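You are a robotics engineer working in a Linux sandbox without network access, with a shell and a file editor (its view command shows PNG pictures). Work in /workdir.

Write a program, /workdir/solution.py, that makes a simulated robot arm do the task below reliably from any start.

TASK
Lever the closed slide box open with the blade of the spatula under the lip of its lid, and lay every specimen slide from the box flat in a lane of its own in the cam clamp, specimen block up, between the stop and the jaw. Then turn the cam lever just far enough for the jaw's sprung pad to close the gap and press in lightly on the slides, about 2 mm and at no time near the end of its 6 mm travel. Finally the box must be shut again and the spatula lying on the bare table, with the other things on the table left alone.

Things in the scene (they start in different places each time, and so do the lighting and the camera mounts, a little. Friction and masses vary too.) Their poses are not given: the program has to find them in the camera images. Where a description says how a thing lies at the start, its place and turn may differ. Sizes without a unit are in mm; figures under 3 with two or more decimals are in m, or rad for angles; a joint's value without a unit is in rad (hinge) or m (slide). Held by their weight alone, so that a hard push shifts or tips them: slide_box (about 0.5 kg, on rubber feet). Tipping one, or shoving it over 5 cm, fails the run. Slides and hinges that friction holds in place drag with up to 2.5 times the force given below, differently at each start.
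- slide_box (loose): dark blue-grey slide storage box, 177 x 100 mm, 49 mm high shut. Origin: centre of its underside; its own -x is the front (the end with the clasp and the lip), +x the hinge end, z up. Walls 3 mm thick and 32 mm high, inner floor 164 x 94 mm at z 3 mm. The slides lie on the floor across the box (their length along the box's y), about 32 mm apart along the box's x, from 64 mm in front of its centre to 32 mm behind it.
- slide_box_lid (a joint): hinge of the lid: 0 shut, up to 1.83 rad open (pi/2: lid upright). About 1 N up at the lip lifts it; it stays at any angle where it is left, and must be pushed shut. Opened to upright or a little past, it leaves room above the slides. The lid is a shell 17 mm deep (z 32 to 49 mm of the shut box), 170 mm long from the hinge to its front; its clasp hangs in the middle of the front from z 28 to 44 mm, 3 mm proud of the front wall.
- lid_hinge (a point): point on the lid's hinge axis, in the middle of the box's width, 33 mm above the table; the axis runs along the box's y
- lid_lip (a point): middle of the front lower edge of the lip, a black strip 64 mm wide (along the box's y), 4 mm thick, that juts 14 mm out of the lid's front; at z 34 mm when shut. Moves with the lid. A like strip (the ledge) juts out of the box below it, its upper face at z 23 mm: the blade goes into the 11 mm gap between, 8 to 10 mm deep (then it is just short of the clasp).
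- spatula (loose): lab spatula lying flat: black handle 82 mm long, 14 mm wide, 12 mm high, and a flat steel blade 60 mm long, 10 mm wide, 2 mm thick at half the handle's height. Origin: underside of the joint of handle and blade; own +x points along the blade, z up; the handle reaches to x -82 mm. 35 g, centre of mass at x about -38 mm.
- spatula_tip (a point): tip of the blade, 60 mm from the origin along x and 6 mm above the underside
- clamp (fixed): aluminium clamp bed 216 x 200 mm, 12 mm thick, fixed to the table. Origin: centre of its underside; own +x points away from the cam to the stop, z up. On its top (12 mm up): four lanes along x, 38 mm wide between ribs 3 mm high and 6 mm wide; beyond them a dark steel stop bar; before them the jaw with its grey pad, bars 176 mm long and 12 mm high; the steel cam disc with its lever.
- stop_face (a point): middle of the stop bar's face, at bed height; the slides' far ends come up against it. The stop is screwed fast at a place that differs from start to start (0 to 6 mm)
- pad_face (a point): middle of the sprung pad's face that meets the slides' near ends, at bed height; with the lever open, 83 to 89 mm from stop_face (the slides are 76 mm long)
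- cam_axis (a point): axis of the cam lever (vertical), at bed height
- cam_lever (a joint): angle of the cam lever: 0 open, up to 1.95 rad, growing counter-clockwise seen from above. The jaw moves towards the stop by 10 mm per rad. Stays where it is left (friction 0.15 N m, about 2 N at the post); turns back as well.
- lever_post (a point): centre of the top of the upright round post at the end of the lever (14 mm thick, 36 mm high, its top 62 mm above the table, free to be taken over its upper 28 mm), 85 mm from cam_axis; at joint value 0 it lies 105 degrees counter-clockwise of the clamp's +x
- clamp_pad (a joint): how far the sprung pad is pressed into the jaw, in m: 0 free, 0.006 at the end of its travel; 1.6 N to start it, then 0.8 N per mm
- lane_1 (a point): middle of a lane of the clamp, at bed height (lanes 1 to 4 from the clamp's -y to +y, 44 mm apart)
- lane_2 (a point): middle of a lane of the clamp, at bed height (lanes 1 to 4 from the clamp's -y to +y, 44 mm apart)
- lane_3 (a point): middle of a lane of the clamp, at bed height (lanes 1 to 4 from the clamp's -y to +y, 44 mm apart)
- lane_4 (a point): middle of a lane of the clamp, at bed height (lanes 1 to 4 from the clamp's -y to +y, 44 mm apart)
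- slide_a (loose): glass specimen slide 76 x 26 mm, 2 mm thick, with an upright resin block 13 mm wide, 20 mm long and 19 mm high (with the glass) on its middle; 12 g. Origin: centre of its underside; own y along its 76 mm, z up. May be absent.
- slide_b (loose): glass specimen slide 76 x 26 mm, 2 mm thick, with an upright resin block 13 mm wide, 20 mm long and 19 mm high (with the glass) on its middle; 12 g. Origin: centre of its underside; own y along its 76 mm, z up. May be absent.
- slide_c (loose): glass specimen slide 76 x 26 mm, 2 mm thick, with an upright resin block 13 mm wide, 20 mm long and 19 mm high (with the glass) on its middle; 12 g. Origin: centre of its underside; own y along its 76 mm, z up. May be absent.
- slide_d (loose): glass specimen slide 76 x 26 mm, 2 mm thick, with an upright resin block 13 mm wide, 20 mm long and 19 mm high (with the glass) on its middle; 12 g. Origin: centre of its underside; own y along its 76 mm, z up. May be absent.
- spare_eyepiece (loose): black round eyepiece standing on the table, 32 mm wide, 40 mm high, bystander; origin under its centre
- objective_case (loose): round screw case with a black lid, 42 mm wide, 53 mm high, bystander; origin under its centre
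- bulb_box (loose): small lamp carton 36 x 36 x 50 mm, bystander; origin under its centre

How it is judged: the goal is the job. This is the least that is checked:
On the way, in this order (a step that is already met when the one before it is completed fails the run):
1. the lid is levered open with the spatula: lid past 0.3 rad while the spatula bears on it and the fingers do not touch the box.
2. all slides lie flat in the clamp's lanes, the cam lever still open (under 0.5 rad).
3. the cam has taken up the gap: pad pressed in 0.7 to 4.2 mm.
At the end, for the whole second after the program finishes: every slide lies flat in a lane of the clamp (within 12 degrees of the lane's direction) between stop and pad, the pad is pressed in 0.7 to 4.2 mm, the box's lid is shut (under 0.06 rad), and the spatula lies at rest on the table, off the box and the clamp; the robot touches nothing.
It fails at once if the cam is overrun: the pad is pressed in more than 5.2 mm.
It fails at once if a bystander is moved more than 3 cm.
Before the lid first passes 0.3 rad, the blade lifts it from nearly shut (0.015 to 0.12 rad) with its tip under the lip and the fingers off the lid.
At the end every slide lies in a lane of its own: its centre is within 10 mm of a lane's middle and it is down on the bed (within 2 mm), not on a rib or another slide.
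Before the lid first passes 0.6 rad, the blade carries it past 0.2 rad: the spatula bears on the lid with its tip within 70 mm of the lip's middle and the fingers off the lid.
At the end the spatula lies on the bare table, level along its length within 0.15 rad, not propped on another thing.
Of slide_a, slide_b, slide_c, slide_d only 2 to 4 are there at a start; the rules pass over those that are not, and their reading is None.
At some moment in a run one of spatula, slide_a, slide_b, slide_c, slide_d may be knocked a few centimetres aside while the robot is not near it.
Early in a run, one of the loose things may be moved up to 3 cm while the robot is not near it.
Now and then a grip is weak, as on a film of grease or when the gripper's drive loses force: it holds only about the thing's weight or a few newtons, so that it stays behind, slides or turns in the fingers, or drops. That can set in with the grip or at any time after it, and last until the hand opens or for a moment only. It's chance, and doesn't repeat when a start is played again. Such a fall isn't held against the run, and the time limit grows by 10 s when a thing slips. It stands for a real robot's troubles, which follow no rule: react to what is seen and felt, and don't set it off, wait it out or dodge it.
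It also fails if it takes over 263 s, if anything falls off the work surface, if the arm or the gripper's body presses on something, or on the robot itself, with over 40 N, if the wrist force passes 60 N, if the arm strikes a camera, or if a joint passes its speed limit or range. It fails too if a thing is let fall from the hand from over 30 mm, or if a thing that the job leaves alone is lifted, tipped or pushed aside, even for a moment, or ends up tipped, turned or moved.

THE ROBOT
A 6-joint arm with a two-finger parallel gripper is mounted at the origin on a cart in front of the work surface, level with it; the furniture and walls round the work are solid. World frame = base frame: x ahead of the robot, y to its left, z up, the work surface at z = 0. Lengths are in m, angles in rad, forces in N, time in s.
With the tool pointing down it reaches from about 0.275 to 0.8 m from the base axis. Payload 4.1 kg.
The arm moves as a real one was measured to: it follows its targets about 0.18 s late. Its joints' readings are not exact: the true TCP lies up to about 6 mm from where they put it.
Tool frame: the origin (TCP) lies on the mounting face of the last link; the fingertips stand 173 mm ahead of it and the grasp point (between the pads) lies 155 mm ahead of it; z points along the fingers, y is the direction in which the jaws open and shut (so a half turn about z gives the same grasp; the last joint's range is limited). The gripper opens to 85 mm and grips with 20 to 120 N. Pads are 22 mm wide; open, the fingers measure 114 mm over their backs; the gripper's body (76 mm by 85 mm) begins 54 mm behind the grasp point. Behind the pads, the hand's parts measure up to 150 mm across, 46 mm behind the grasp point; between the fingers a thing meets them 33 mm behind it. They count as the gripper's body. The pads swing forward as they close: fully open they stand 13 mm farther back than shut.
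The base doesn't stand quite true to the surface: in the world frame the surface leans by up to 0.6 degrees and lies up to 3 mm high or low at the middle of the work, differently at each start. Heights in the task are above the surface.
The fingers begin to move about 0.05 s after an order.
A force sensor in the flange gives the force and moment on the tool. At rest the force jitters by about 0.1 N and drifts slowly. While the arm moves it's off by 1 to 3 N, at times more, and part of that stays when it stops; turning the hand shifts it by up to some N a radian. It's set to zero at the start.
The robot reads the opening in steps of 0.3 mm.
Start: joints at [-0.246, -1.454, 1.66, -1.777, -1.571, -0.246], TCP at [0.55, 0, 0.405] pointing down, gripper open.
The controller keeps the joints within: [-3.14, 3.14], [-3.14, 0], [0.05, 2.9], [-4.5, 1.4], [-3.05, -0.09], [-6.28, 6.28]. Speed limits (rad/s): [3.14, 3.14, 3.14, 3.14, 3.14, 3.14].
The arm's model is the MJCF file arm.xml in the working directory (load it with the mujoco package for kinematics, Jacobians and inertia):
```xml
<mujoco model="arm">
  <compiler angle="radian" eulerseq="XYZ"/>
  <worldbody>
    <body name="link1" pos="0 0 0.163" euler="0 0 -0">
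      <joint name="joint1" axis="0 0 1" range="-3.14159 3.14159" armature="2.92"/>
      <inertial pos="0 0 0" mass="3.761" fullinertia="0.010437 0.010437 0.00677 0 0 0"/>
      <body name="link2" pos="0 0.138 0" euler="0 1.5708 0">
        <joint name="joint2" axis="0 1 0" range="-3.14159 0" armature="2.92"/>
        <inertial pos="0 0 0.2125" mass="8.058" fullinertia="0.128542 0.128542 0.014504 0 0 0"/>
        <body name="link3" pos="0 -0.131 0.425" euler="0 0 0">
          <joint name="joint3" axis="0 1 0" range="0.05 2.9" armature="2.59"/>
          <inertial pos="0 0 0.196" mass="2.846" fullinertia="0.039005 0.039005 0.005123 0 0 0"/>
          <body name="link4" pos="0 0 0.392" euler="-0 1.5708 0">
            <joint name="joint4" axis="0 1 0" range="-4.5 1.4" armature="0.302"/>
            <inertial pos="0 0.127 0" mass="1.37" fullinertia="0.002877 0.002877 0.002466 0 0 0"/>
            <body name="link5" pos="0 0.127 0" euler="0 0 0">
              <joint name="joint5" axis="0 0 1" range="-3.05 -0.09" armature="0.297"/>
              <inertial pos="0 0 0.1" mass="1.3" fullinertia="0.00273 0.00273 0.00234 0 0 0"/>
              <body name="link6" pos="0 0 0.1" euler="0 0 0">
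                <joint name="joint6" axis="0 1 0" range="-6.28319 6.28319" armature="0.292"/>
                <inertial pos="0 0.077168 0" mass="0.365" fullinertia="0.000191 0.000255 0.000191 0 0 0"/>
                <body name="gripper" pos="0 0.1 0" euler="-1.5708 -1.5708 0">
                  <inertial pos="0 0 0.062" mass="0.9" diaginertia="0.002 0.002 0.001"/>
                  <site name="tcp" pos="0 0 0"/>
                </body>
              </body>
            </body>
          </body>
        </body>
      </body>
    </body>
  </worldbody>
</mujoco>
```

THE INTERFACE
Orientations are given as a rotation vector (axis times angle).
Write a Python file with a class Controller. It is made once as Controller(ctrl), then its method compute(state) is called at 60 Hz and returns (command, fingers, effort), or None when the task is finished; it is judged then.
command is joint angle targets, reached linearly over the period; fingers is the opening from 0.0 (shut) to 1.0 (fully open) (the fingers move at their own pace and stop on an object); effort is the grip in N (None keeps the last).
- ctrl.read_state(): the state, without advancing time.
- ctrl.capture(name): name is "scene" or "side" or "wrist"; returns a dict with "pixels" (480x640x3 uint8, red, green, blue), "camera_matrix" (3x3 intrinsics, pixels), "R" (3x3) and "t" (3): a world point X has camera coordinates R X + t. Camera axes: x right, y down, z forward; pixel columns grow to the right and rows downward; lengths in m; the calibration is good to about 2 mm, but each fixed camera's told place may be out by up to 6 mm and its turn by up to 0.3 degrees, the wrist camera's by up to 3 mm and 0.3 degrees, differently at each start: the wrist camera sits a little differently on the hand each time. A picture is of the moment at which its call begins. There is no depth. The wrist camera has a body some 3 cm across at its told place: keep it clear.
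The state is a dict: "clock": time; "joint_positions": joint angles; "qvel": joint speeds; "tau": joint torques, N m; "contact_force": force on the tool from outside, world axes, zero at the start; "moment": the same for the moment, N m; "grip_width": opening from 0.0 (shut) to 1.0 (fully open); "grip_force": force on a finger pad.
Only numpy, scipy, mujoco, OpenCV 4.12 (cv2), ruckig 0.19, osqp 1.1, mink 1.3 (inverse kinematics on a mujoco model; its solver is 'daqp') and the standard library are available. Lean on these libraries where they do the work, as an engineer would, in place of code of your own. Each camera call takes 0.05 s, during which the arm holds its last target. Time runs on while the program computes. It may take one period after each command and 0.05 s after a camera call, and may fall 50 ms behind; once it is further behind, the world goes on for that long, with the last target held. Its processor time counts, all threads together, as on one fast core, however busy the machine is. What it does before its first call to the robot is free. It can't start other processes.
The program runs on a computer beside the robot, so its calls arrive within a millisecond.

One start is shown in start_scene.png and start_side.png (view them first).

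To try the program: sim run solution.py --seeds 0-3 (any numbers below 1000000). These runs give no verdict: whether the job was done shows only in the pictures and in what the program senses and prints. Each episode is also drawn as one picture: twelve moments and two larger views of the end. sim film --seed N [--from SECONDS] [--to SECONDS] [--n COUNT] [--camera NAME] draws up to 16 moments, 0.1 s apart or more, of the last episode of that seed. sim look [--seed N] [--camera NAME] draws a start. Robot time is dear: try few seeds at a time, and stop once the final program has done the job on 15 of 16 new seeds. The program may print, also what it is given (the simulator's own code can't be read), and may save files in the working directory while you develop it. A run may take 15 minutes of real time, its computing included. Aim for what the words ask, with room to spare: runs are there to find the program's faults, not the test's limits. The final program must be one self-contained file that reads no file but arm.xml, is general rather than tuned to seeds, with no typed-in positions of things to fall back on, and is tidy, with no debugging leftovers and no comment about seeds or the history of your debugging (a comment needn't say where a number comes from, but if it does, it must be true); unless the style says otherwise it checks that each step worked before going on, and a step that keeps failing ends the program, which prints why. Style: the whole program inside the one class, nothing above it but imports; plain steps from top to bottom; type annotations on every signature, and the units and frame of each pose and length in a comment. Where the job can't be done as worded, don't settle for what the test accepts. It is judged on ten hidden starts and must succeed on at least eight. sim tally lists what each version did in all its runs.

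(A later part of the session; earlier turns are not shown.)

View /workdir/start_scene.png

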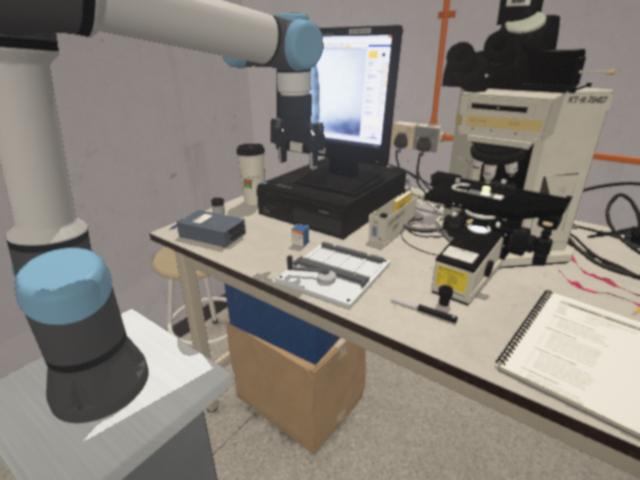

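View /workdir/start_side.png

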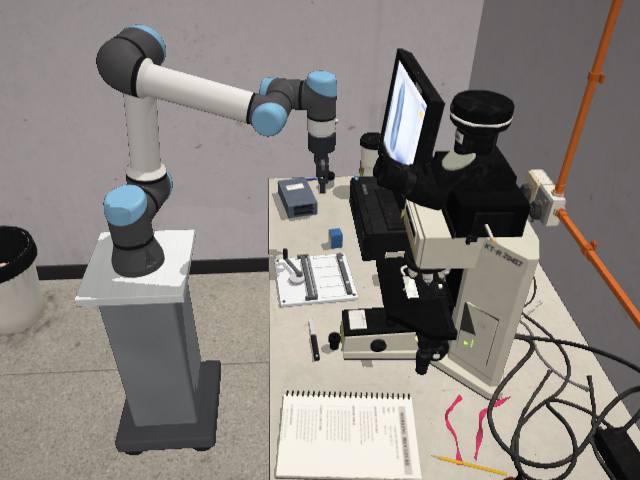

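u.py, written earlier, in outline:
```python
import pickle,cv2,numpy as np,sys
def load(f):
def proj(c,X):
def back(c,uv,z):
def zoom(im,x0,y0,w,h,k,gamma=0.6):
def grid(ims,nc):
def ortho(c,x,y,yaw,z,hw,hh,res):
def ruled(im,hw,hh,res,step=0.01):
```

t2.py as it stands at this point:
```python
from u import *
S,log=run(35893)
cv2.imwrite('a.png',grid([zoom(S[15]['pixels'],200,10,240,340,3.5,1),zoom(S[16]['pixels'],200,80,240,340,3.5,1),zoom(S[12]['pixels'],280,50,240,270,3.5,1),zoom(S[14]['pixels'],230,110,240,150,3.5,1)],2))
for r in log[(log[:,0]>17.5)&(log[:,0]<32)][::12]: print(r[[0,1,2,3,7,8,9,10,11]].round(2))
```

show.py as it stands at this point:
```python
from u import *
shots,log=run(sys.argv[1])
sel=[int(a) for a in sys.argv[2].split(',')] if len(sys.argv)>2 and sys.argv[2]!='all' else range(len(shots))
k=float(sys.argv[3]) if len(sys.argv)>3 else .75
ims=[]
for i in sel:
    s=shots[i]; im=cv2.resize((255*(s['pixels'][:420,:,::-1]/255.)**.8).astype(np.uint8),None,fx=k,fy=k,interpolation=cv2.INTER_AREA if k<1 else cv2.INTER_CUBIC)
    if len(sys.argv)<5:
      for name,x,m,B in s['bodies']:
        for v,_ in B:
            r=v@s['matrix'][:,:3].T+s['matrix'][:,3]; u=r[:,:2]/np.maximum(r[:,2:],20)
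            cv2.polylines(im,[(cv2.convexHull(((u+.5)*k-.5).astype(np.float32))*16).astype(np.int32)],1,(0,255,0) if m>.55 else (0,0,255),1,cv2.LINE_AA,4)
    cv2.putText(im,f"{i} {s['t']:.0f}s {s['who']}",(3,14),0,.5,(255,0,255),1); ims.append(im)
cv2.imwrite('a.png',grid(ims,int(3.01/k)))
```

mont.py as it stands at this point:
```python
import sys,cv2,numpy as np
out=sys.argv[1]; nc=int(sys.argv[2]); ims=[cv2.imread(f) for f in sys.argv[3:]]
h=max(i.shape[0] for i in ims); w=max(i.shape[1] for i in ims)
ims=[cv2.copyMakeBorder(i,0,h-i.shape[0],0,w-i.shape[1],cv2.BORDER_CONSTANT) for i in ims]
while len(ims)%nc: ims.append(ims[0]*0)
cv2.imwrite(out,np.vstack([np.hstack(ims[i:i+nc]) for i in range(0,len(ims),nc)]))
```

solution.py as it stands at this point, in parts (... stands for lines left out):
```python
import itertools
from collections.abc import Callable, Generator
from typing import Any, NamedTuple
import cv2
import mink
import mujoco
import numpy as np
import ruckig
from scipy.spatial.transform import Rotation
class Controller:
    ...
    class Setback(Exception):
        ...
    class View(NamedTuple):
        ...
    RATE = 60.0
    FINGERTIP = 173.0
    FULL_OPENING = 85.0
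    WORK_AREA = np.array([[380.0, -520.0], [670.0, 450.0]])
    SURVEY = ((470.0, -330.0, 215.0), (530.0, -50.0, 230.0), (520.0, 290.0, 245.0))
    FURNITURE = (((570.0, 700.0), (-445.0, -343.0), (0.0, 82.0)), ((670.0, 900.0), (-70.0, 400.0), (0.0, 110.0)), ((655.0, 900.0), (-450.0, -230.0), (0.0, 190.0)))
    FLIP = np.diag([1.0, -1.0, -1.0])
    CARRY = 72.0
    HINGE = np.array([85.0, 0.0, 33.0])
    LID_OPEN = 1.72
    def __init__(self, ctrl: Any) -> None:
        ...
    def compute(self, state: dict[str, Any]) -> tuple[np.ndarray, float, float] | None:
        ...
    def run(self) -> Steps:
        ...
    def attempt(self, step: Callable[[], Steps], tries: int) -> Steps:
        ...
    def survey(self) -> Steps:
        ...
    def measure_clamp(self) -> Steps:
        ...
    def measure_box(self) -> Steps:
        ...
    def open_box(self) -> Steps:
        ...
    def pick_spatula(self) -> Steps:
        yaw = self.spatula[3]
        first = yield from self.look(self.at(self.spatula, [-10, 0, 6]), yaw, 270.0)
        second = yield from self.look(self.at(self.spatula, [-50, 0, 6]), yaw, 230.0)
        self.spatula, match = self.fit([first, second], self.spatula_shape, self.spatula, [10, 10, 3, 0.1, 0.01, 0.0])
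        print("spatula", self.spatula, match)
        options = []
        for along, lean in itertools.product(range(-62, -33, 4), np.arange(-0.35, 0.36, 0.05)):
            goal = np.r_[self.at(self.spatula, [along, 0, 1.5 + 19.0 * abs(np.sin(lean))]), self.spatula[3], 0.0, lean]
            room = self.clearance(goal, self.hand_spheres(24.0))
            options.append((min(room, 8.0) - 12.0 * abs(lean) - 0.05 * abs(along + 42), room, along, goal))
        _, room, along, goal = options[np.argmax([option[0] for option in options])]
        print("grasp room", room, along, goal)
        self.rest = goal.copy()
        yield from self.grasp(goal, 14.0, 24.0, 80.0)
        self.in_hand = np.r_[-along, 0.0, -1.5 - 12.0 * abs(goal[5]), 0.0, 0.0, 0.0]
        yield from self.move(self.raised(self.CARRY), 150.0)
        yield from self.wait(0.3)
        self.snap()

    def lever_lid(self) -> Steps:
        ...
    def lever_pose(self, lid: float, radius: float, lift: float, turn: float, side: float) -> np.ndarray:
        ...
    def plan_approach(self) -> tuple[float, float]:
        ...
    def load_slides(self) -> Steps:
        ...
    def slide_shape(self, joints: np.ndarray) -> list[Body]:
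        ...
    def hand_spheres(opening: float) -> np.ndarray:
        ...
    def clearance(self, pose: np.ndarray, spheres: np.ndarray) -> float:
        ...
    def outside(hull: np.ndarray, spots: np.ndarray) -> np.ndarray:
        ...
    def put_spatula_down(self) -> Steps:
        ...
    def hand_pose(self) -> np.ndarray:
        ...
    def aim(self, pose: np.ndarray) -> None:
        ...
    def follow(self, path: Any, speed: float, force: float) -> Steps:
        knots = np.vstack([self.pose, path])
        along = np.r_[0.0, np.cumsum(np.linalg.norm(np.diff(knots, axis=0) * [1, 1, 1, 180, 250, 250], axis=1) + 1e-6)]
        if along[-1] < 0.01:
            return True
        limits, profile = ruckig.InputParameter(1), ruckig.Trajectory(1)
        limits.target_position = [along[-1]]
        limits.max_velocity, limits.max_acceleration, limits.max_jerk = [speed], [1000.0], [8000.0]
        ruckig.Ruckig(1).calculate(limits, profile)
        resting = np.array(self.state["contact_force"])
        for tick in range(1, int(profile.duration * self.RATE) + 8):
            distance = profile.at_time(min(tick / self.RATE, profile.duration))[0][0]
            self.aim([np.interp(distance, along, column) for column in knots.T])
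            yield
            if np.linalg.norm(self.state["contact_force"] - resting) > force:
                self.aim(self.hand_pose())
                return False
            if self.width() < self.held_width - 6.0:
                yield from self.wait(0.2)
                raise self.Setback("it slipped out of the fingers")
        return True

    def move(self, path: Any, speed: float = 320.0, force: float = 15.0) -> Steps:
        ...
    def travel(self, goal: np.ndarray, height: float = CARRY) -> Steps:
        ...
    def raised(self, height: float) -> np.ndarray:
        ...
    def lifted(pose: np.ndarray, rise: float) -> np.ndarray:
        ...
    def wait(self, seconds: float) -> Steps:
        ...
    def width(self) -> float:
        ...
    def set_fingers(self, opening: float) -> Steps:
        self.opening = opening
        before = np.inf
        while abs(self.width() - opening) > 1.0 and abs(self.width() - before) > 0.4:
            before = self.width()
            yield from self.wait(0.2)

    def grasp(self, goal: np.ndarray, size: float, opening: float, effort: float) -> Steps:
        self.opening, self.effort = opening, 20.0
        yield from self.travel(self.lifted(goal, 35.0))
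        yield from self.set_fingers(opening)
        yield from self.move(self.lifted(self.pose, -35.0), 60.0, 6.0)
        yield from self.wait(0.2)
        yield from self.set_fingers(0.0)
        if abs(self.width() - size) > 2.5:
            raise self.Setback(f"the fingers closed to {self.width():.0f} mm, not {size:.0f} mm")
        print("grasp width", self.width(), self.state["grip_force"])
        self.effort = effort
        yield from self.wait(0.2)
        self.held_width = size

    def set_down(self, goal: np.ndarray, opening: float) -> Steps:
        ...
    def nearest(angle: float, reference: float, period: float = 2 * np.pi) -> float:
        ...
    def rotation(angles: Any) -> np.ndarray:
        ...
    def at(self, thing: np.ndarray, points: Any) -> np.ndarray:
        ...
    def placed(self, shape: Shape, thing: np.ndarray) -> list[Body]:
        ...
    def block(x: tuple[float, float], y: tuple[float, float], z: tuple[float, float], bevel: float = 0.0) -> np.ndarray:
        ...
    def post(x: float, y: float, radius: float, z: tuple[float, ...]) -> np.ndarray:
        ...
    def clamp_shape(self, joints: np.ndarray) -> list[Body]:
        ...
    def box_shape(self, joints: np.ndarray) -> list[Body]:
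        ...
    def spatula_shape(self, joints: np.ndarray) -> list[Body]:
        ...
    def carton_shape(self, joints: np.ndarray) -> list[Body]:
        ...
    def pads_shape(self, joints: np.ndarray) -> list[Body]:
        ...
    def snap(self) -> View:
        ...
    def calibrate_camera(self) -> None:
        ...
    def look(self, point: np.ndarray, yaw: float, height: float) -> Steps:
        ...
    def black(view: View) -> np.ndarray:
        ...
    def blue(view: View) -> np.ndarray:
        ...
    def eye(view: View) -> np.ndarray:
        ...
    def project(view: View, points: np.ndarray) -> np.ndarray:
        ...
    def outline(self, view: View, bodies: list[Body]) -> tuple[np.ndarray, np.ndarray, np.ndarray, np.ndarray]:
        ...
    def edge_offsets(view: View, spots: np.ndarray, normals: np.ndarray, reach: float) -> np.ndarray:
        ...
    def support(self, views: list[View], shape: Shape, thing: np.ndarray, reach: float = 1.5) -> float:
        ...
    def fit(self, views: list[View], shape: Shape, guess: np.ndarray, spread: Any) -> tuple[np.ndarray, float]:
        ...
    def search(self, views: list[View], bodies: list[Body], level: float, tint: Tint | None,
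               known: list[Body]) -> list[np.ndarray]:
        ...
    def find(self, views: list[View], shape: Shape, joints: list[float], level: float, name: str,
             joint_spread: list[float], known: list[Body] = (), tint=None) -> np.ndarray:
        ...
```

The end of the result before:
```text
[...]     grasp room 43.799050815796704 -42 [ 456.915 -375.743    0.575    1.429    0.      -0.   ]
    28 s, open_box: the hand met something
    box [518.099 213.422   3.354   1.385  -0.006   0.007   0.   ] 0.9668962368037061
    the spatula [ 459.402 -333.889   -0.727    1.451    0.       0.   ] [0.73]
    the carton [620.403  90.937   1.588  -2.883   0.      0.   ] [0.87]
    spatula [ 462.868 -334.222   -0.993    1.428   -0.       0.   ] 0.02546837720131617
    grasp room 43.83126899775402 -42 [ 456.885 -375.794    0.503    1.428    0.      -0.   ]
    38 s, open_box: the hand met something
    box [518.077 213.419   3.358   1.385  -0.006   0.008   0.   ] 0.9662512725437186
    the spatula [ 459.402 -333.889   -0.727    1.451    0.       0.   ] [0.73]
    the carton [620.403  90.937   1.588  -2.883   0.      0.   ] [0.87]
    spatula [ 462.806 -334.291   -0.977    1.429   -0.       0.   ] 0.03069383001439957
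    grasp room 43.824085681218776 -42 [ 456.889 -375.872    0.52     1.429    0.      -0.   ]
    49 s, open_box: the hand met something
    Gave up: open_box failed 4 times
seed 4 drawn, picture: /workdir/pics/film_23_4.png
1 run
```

```bash
cd /workdir; cat > t2.py <<'E'
from u import *
S,log=run(35432)
for r in log[(log[:,0]>16.5)&(log[:,0]<20.5)][::6]: print(r[[0,1,2,3,7,8,9,10,11]].round(2))
S,log=run(35971)
for r in log[(log[:,0]>16.8)&(log[:,0]<19)][::4]: print(r[[0,1,2,3,7,8,9,10,11]].round(2))
E
python3 t2.py; python3 show.py 35432 1,6,7,8,9,10,11,12; cp a.png b.png; python3 show.py 35971 1,6,7,9; python3 mont.py a.png 1 b.png a.png
```

View /workdir/a.png

```text
[  16.51  436.49 -377.51   70.67   -9.32   -7.87   -0.04   24.14    0.  ]
[  16.61  436.49 -377.51   62.21   -9.28   -8.07    0.28   24.14    0.  ]
[  16.71  436.49 -377.51   48.76   -9.58   -7.46    1.09   24.14    0.  ]
[  16.81  436.49 -377.51   38.22   -9.52   -7.66    0.88   24.14    0.  ]
[  16.91  436.49 -377.51   35.51   -8.99   -8.36   -0.43   24.14    0.  ]
[  17.01  436.49 -377.51   35.48   -9.27   -8.68    0.09   24.14    0.  ]
[  17.11  436.49 -377.51   35.09   -9.58   -7.79    0.84   24.14    0.  ]
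[  17.21  436.49 -377.51   30.68   -9.36   -8.02    0.22   24.14    0.  ]
[  17.31  436.49 -377.51   24.68  -10.2    -8.12    0.36   24.14    0.  ]
[  17.41  436.49 -377.51   18.68   -9.38   -8.22   -0.12   24.14    0.  ]
[  17.51  436.49 -377.51   12.68   -9.51   -8.35   -0.35   24.14    0.  ]
[  17.61  436.49 -377.51    6.68   -9.69   -7.16    0.03   24.14    0.  ]
[  17.71  436.49 -377.51    1.45  -10.37   -8.05    0.22   24.14    0.  ]
[  17.81  436.49 -377.51    0.48   -9.59   -8.02   -0.05   24.14    0.  ]
[  17.91  436.49 -377.51    0.48   -9.53   -7.81   -0.31   24.14    0.  ]
[  18.01  436.49 -377.51    0.48  -17.05    0.59   21.47   24.14   10.36]
[  18.11  436.49 -377.51    0.48  -18.84    2.77   25.31   24.14   12.43]
[  18.21  436.49 -377.51    0.48   -5.46   -3.41   18.42   18.24    9.44]
[  18.31  436.49 -377.51    0.48   -7.48   -2.82   21.38   13.47   24.57]
[  18.41  436.49 -377.51    0.48   -7.31   -2.57   20.92   13.47   24.5 ]
[  18.51  436.49 -377.51    0.48   -7.57   -2.31   21.08   13.47   24.51]
[  18.61  436.49 -377.51    0.48   -8.68   -1.69   24.55   11.51   84.35]
[  18.71  436.49 -377.51    0.48   -8.39   -1.16   24.63   11.51   84.35]
[  18.81  436.49 -377.51    1.82   -7.92   -1.74   23.76   11.51   84.14]
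[  18.91  437.63 -377.99    2.32   -6.99   -9.01    1.62   11.51   79.58]
[  19.01  437.63 -377.99    2.32   -9.62   -8.29   -0.64   11.51   78.85]
[  19.11  437.63 -377.99    2.32  -13.36   -5.41    5.88   11.51   82.71]
[  19.21  437.63 -377.99    2.37  -15.32   -3.93    7.5    11.51   83.57]
[  19.31  437.63 -377.99    5.46  -12.52   -6.64    2.4    11.51   81.3 ]
[  19.41  437.63 -377.99   14.47   -9.68   -8.13   -1.23   11.51   78.92]
[  19.51  437.63 -377.99   24.47   -9.34   -8.42   -0.81   11.51   78.92]
[  19.61  437.63 -377.99   34.47   -9.24   -7.42   -1.44   11.51   78.92]
[  19.71  437.63 -377.99   44.47   -9.82   -8.25   -0.54   11.51   78.92]
[  19.81  437.63 -377.99   54.47   -9.35   -8.24   -1.1    11.51   78.92]
[  19.91  437.63 -377.99   64.41   -9.68   -8.46   -0.58   11.51   78.92]
[  20.01  437.63 -377.99   71.12   -9.69   -7.82   -1.09   11.51   78.92]
[  20.11  437.63 -377.99   72.     -8.9    -8.89   -0.08   11.51   78.92]
[  20.21  437.63 -377.99   72.     -9.79   -7.97   -0.27   11.51   78.92]
[  20.31  437.66 -376.82   72.11   -9.69   -7.81   -0.29   17.4     0.  ]
[  20.41  437.86 -369.12   72.81   -9.74   -8.22   -0.11   32.28    0.  ]
[  16.81  456.67 -375.5    35.86    4.64   -1.18    0.34   24.14    0.  ]
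[  16.88  456.67 -375.5    35.76    4.83   -1.03   -0.31   24.14    0.  ]
[  16.94  456.67 -375.5    35.76    4.96   -0.9     0.23   24.14    0.  ]
[  17.01  456.67 -375.5    35.59    5.03   -1.25    0.38   24.14    0.  ]
[  17.08  456.67 -375.5    33.71    4.97   -1.11    0.62   24.14    0.  ]
[  17.14  456.67 -375.5    29.95    4.85   -1.07    0.71   24.14    0.  ]
[  17.21  456.67 -375.5    25.95    5.07   -1.28    0.82   24.14    0.  ]
[  17.27  456.67 -375.5    21.95    4.97   -1.83    0.66   24.14    0.  ]
[  17.34  456.67 -375.5    17.95    5.15   -0.8     0.67   24.14    0.  ]
[  17.41  456.67 -375.5    13.95    5.     -1.67    0.37   24.14    0.  ]
[  17.48  456.67 -375.5     9.95    5.57   -1.47    0.07   24.14    0.  ]
[  17.54  456.67 -375.5     5.95   -0.27    8.83   39.27   23.86   20.56]
[  17.61  456.82 -375.63   16.46   -1.68   11.43   58.03   23.86   28.79]
[  17.68  456.82 -375.63   16.46    4.84    2.68   27.83   24.14   13.68]
[  17.74  456.82 -375.63   16.46    8.5    -2.76   11.5    24.14    5.54]
[  17.81  456.82 -375.63   16.46    7.11   -2.62    9.08   24.14    4.23]
[  17.88  456.82 -375.63   16.51    5.92   -2.63    6.68   24.14    3.36]
[  17.94  456.82 -375.63   17.79    5.89   -2.25    5.55   24.14    2.81]
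[  18.01  456.82 -375.63   22.19    5.67   -1.69    0.75   24.14    0.41]
[  18.08  456.82 -375.63   28.61    5.11   -1.31   -0.48   24.14    0.  ]
[  18.14  456.82 -375.63   35.28    4.95   -1.2    -0.49   24.14    0.  ]
[  18.21  456.82 -375.63   41.94    4.79   -1.81   -0.82   24.14    0.  ]
[  18.27  456.82 -375.63   48.61    4.88   -1.15   -1.12   24.14    0.  ]
[  18.34  456.82 -375.63   55.28    5.49   -1.85   -0.9    24.14    0.  ]
[  18.41  456.82 -375.63   61.94    4.15   -1.81    0.48   24.14    0.  ]
[  18.48  456.82 -375.63   67.98    4.57   -0.41    0.06   24.14    0.  ]
[  18.54  456.82 -375.63   71.34    4.84   -0.85    0.21   24.14    0.  ]
[  18.61  456.82 -375.63   72.      4.85   -1.27    0.33   24.14    0.  ]
[  18.68  456.82 -375.63   72.      4.5    -1.06    0.3    24.14    0.  ]
[  18.74  456.82 -375.62   72.      5.18   -0.96   -0.21   24.14    0.  ]
[  18.81  456.84 -374.94   72.07    5.12   -1.48   -0.2    27.51    0.  ]
[  18.88  456.96 -371.62   72.39    4.89   -1.55    0.34   37.33    0.  ]
[  18.94  457.22 -364.42   73.08    5.01   -2.41    0.2    47.15    0.  ]
```

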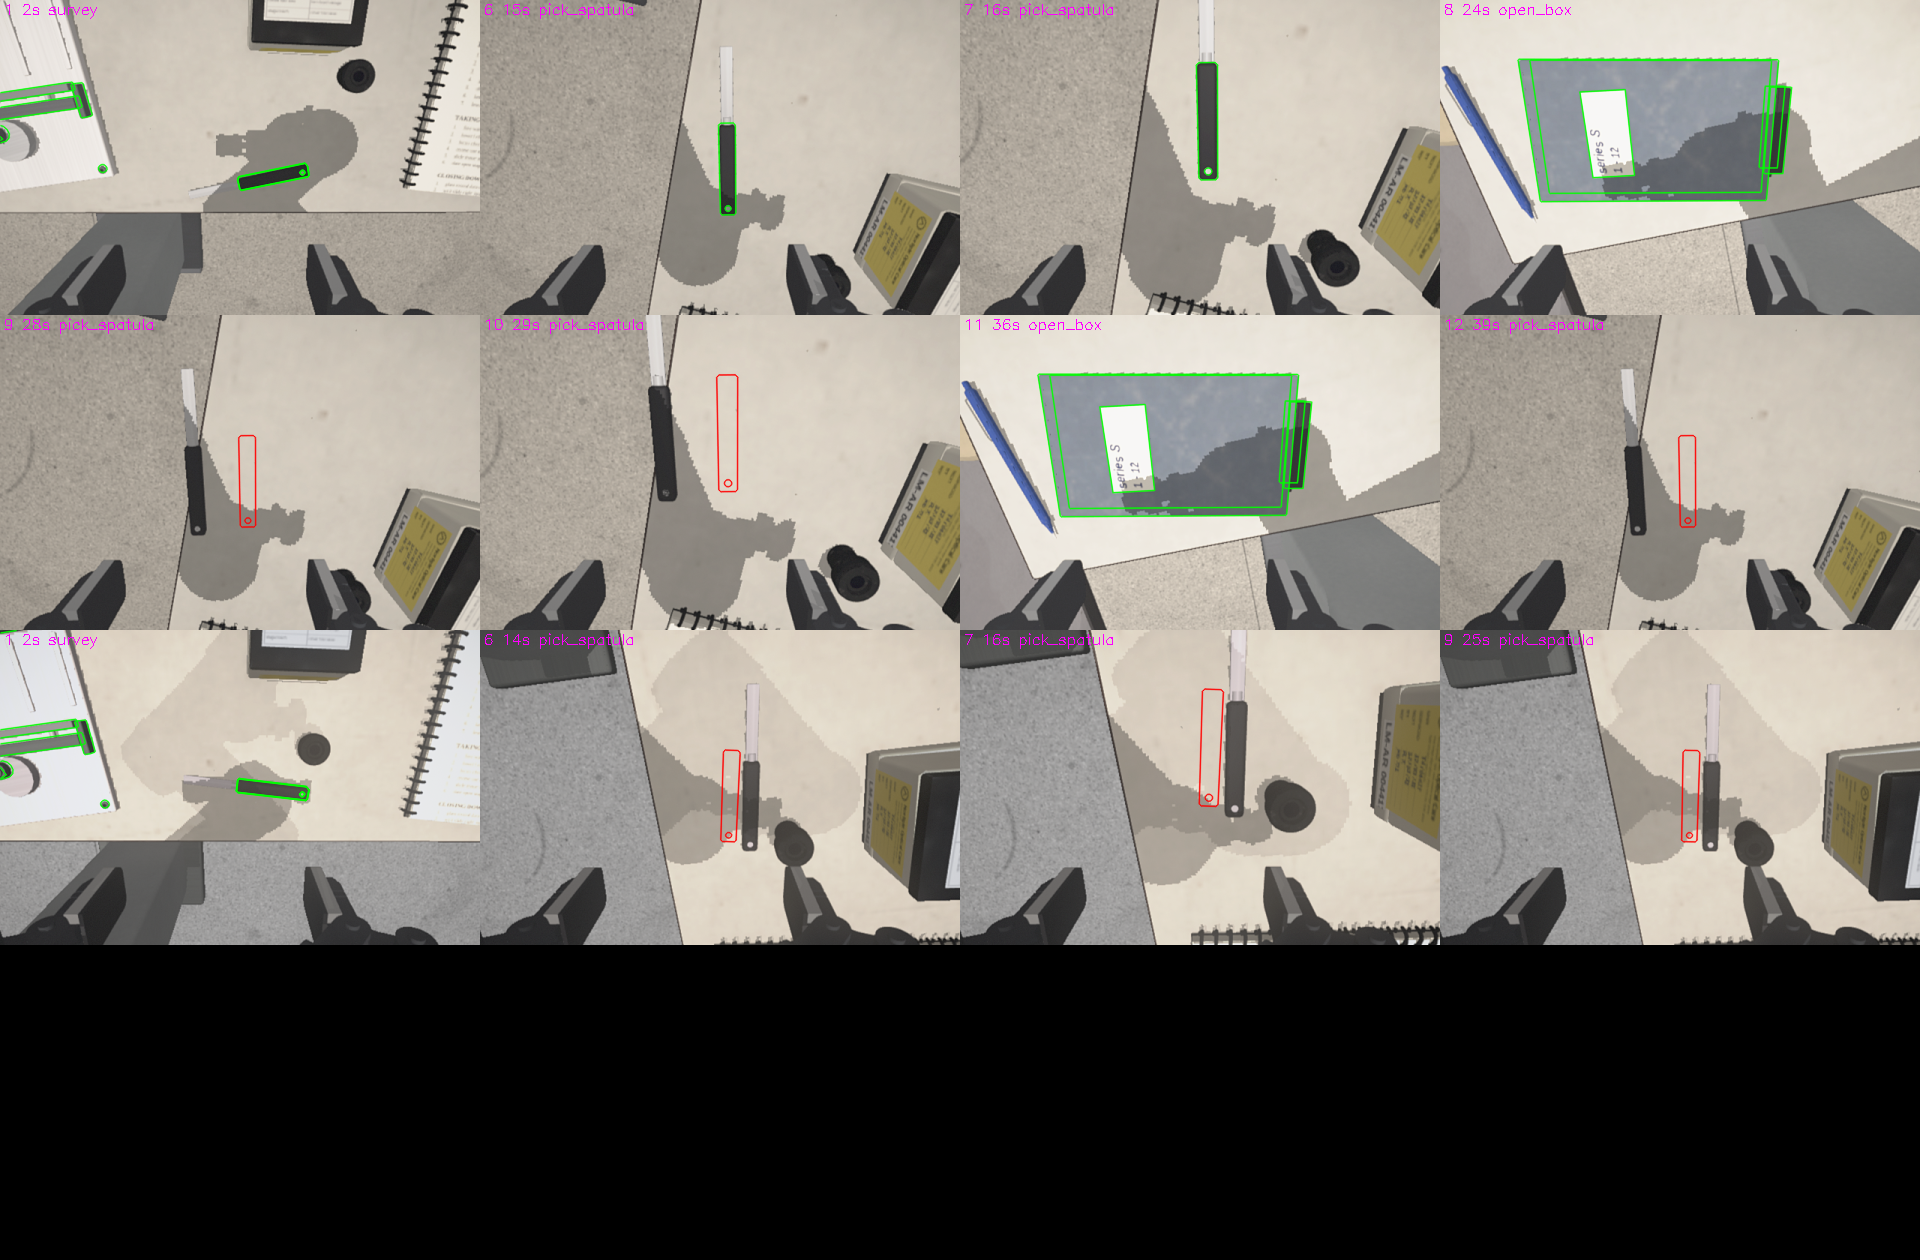

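```bash
cd /workdir; python3 - <<'E'
s=open('solution.py').read()
def rep(a,b,new):
    global s
    i=s.index(a); j=s.index(b,i); s=s[:i]+new+s[j:]
s=s.replace("""        self.spatula, match = self.fit([first, second], self.spatula_shape, self.spatula, [10""","""        self.spatula = self.find([first], self.spatula_shape, [], 10.0, "the spatula", [], [], self.black)
        self.spatula, match = self.fit([first, second], self.spatula_shape, self.spatula, [10""")
s=s.replace("yield from self.grasp(goal, 14.0, 24.0, 80.0)","yield from self.grasp(goal, 14.0, 24.0, 80.0, True)\n        self.rest[2] = self.pose[2]")
s=s.replace("opening: float, effort: float) -> Steps:","opening: float, effort: float, feel=False) -> Steps:")
s=s.replace("""        yield from self.move(self.lifted(self.pose, -35.0), 60.0, 6.0)
        yield from self.wait(0.2)
""","""        yield from self.move(self.lifted(self.pose, -31.0 if feel else -35.0), 35.0, 5.0)
        yield from self.wait(0.2)
        if feel:
            touched = not (yield from self.follow(self.lifted(self.pose, -9.0), 5.0, 2.5))
            print("touch", touched, self.pose[2] - goal[2] + 1.5)
            yield from self.follow(self.lifted(self.pose, 1.5), 20.0, 40.0)
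""")
s=s.replace("- resting) > force:","- resting) > force + 8.0 * np.abs(self.pose[3:] - knots[0, 3:]).sum():")
open('solution.py','w').write(s)
E
cat solution.py devtail.py devextra.py > dev.py; sim run dev.py --seeds 0; sim run dev.py --seeds 4
```

```text
seed 0: ran (88.24 s, 2.73 s of it while the program computed)
  peaks (forces smoothed over 0.04 s; joint_speed as a share of its limit): {'wrist_N': 6.74, 'joint_speed': 0.55}
  printed:
    key 35432
    camera [ 1.2    1.419 -1.864] [ 84.792 -14.826 141.213] 0.8463044104671978
    the clamp [533.529 -78.478  -0.016   0.14    0.      0.     81.768   0.1     0.   ] [0.85]
    the box [497.119 297.833   4.522   1.364   0.      0.      0.   ] [0.91]
    clamp [535.569 -79.078   3.677   0.141  -0.007   0.005  80.815   0.132   0.   ] 0.9699197028597846
    box [497.863 297.936   5.111   1.362  -0.015   0.004   0.   ] 0.916124678642848
    the spatula [ 427.087 -334.796   -3.317    1.782    0.       0.   ] [0.81]
    the carton [620.881  96.814   2.498  -2.813   0.      0.   ] [0.86]
    the spatula [ 427.521 -337.817   -3.014    1.796    0.       0.   ] [0.93]
    spatula [ 427.153 -336.575   -1.072    1.795    0.002    0.   ] 0.9318658061743218
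    grasp room 64.57436686584265 -42 [ 436.494 -377.52     0.506    1.795    0.      -0.   ]
    touch True 2.912726589888116
    grasp width 13.19192037470726 22.00295001268387
    room 52.367770845283005
    approach 0.0 0
    set down True 0.1598332967026579
    box [497.86  298.808   5.086   1.361  -0.012  -0.002   1.715] 0.9256052990222982
    slide [-64.707   3.897   3.692] -3.1501653190495693 0.8116238758166697
    slide [32.279 -0.608  2.572] -3.1892784931938367 0.7829957652846772
    slide [-33.491   4.104   3.382] -3.173535558863988 0.8131146100322096
    slide [-63.19   31.781   3.883] -3.187052427184743 0.29383721484972725
    slide [ 30.878 -30.032   2.498] -3.191388928334934 0.4406252405725407
    slide [33.71  28.516  2.617] -3.1901294785679655 0.3974879368105716
    grasp width 19.086182669789228 24.34537947177887
    set down True -1.022346755100351
    slide [32.372 -0.475  2.546] -3.1891616015964175 0.7811698126951417
    slide [-33.42    4.159   3.364] -3.1742809376787955 0.80827563856354
    slide [ 30.943 -29.905   2.497] -3.1927159983875217 0.45475184302760996
    slide [33.798 28.196  2.61 ] -3.1910409627145606 0.4189623228093936
    grasp width 19.086182669789228 23.180961906909943
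    set down True -1.3962113561759573
    slide [-33.421   4.159   3.366] -3.174277507125871 0.8119897864581733
    slide [4.696 2.14  2.885] -3.1413513087161986 0.5179872550924193
    slide [-32.496  31.947   3.445] -3.174591326043304 0.3881857391559535
    grasp width 19.086182669789228 22.8626149892807
    set down True -1.0454326273426915
    slide [4.44  2.012 2.903] -3.1294782695506127 0.5208841236991598
seed 0 drawn, picture: /workdir/pics/film_24_0.png
1 run
seed 4: stopped at 31.98 s: the arm or the gripper's body pressed on something with over 40 N (gripper body on slide_box_lid_c4) (31.98 s, 1.97 s of it while the program computed)
  peaks (forces smoothed over 0.04 s; joint_speed as a share of its limit): {'wrist_N': 45.4, 'joint_speed': 0.45}
  printed:
    key 35971
    camera [-0.772  0.507  1.542] [ 82.818 -15.742 144.617] 0.8025802174675413
    the clamp [525.075 -80.592   1.193   0.132   0.      0.     84.636   0.1     0.   ] [0.77]
    the box [517.661 213.422   2.445   1.383   0.      0.      0.   ] [0.87]
    clamp [527.225 -81.269   4.66    0.136  -0.002   0.     83.078   0.082   0.   ] 0.8713492220869355
    box [518.182 213.35    3.343   1.385  -0.005   0.005   0.   ] 0.9644654111570428
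    the spatula [ 459.402 -333.889   -0.727    1.451    0.       0.   ] [0.73]
    the carton [620.403  90.937   1.588  -2.883   0.      0.   ] [0.87]
    the spatula [ 478.746 -344.95     0.003    1.453    0.       0.   ] [0.93]
    spatula [ 478.419 -343.742    1.716    1.454    0.001    0.   ] 0.920552423071416
    grasp room 27.173765560485094 -42 [ 473.509 -385.452    3.274    1.454    0.      -0.   ]
    touch True 3.3270076063678675
    grasp width 13.19192037470726 21.968995928764343
    room 18.17664240234106
    approach -0.7853981633974483 0
    31 s, open_box: the hand met something
    32 s, open_box: the hand met something
seed 4 drawn, picture: /workdir/pics/film_25_4.png
1 run
```

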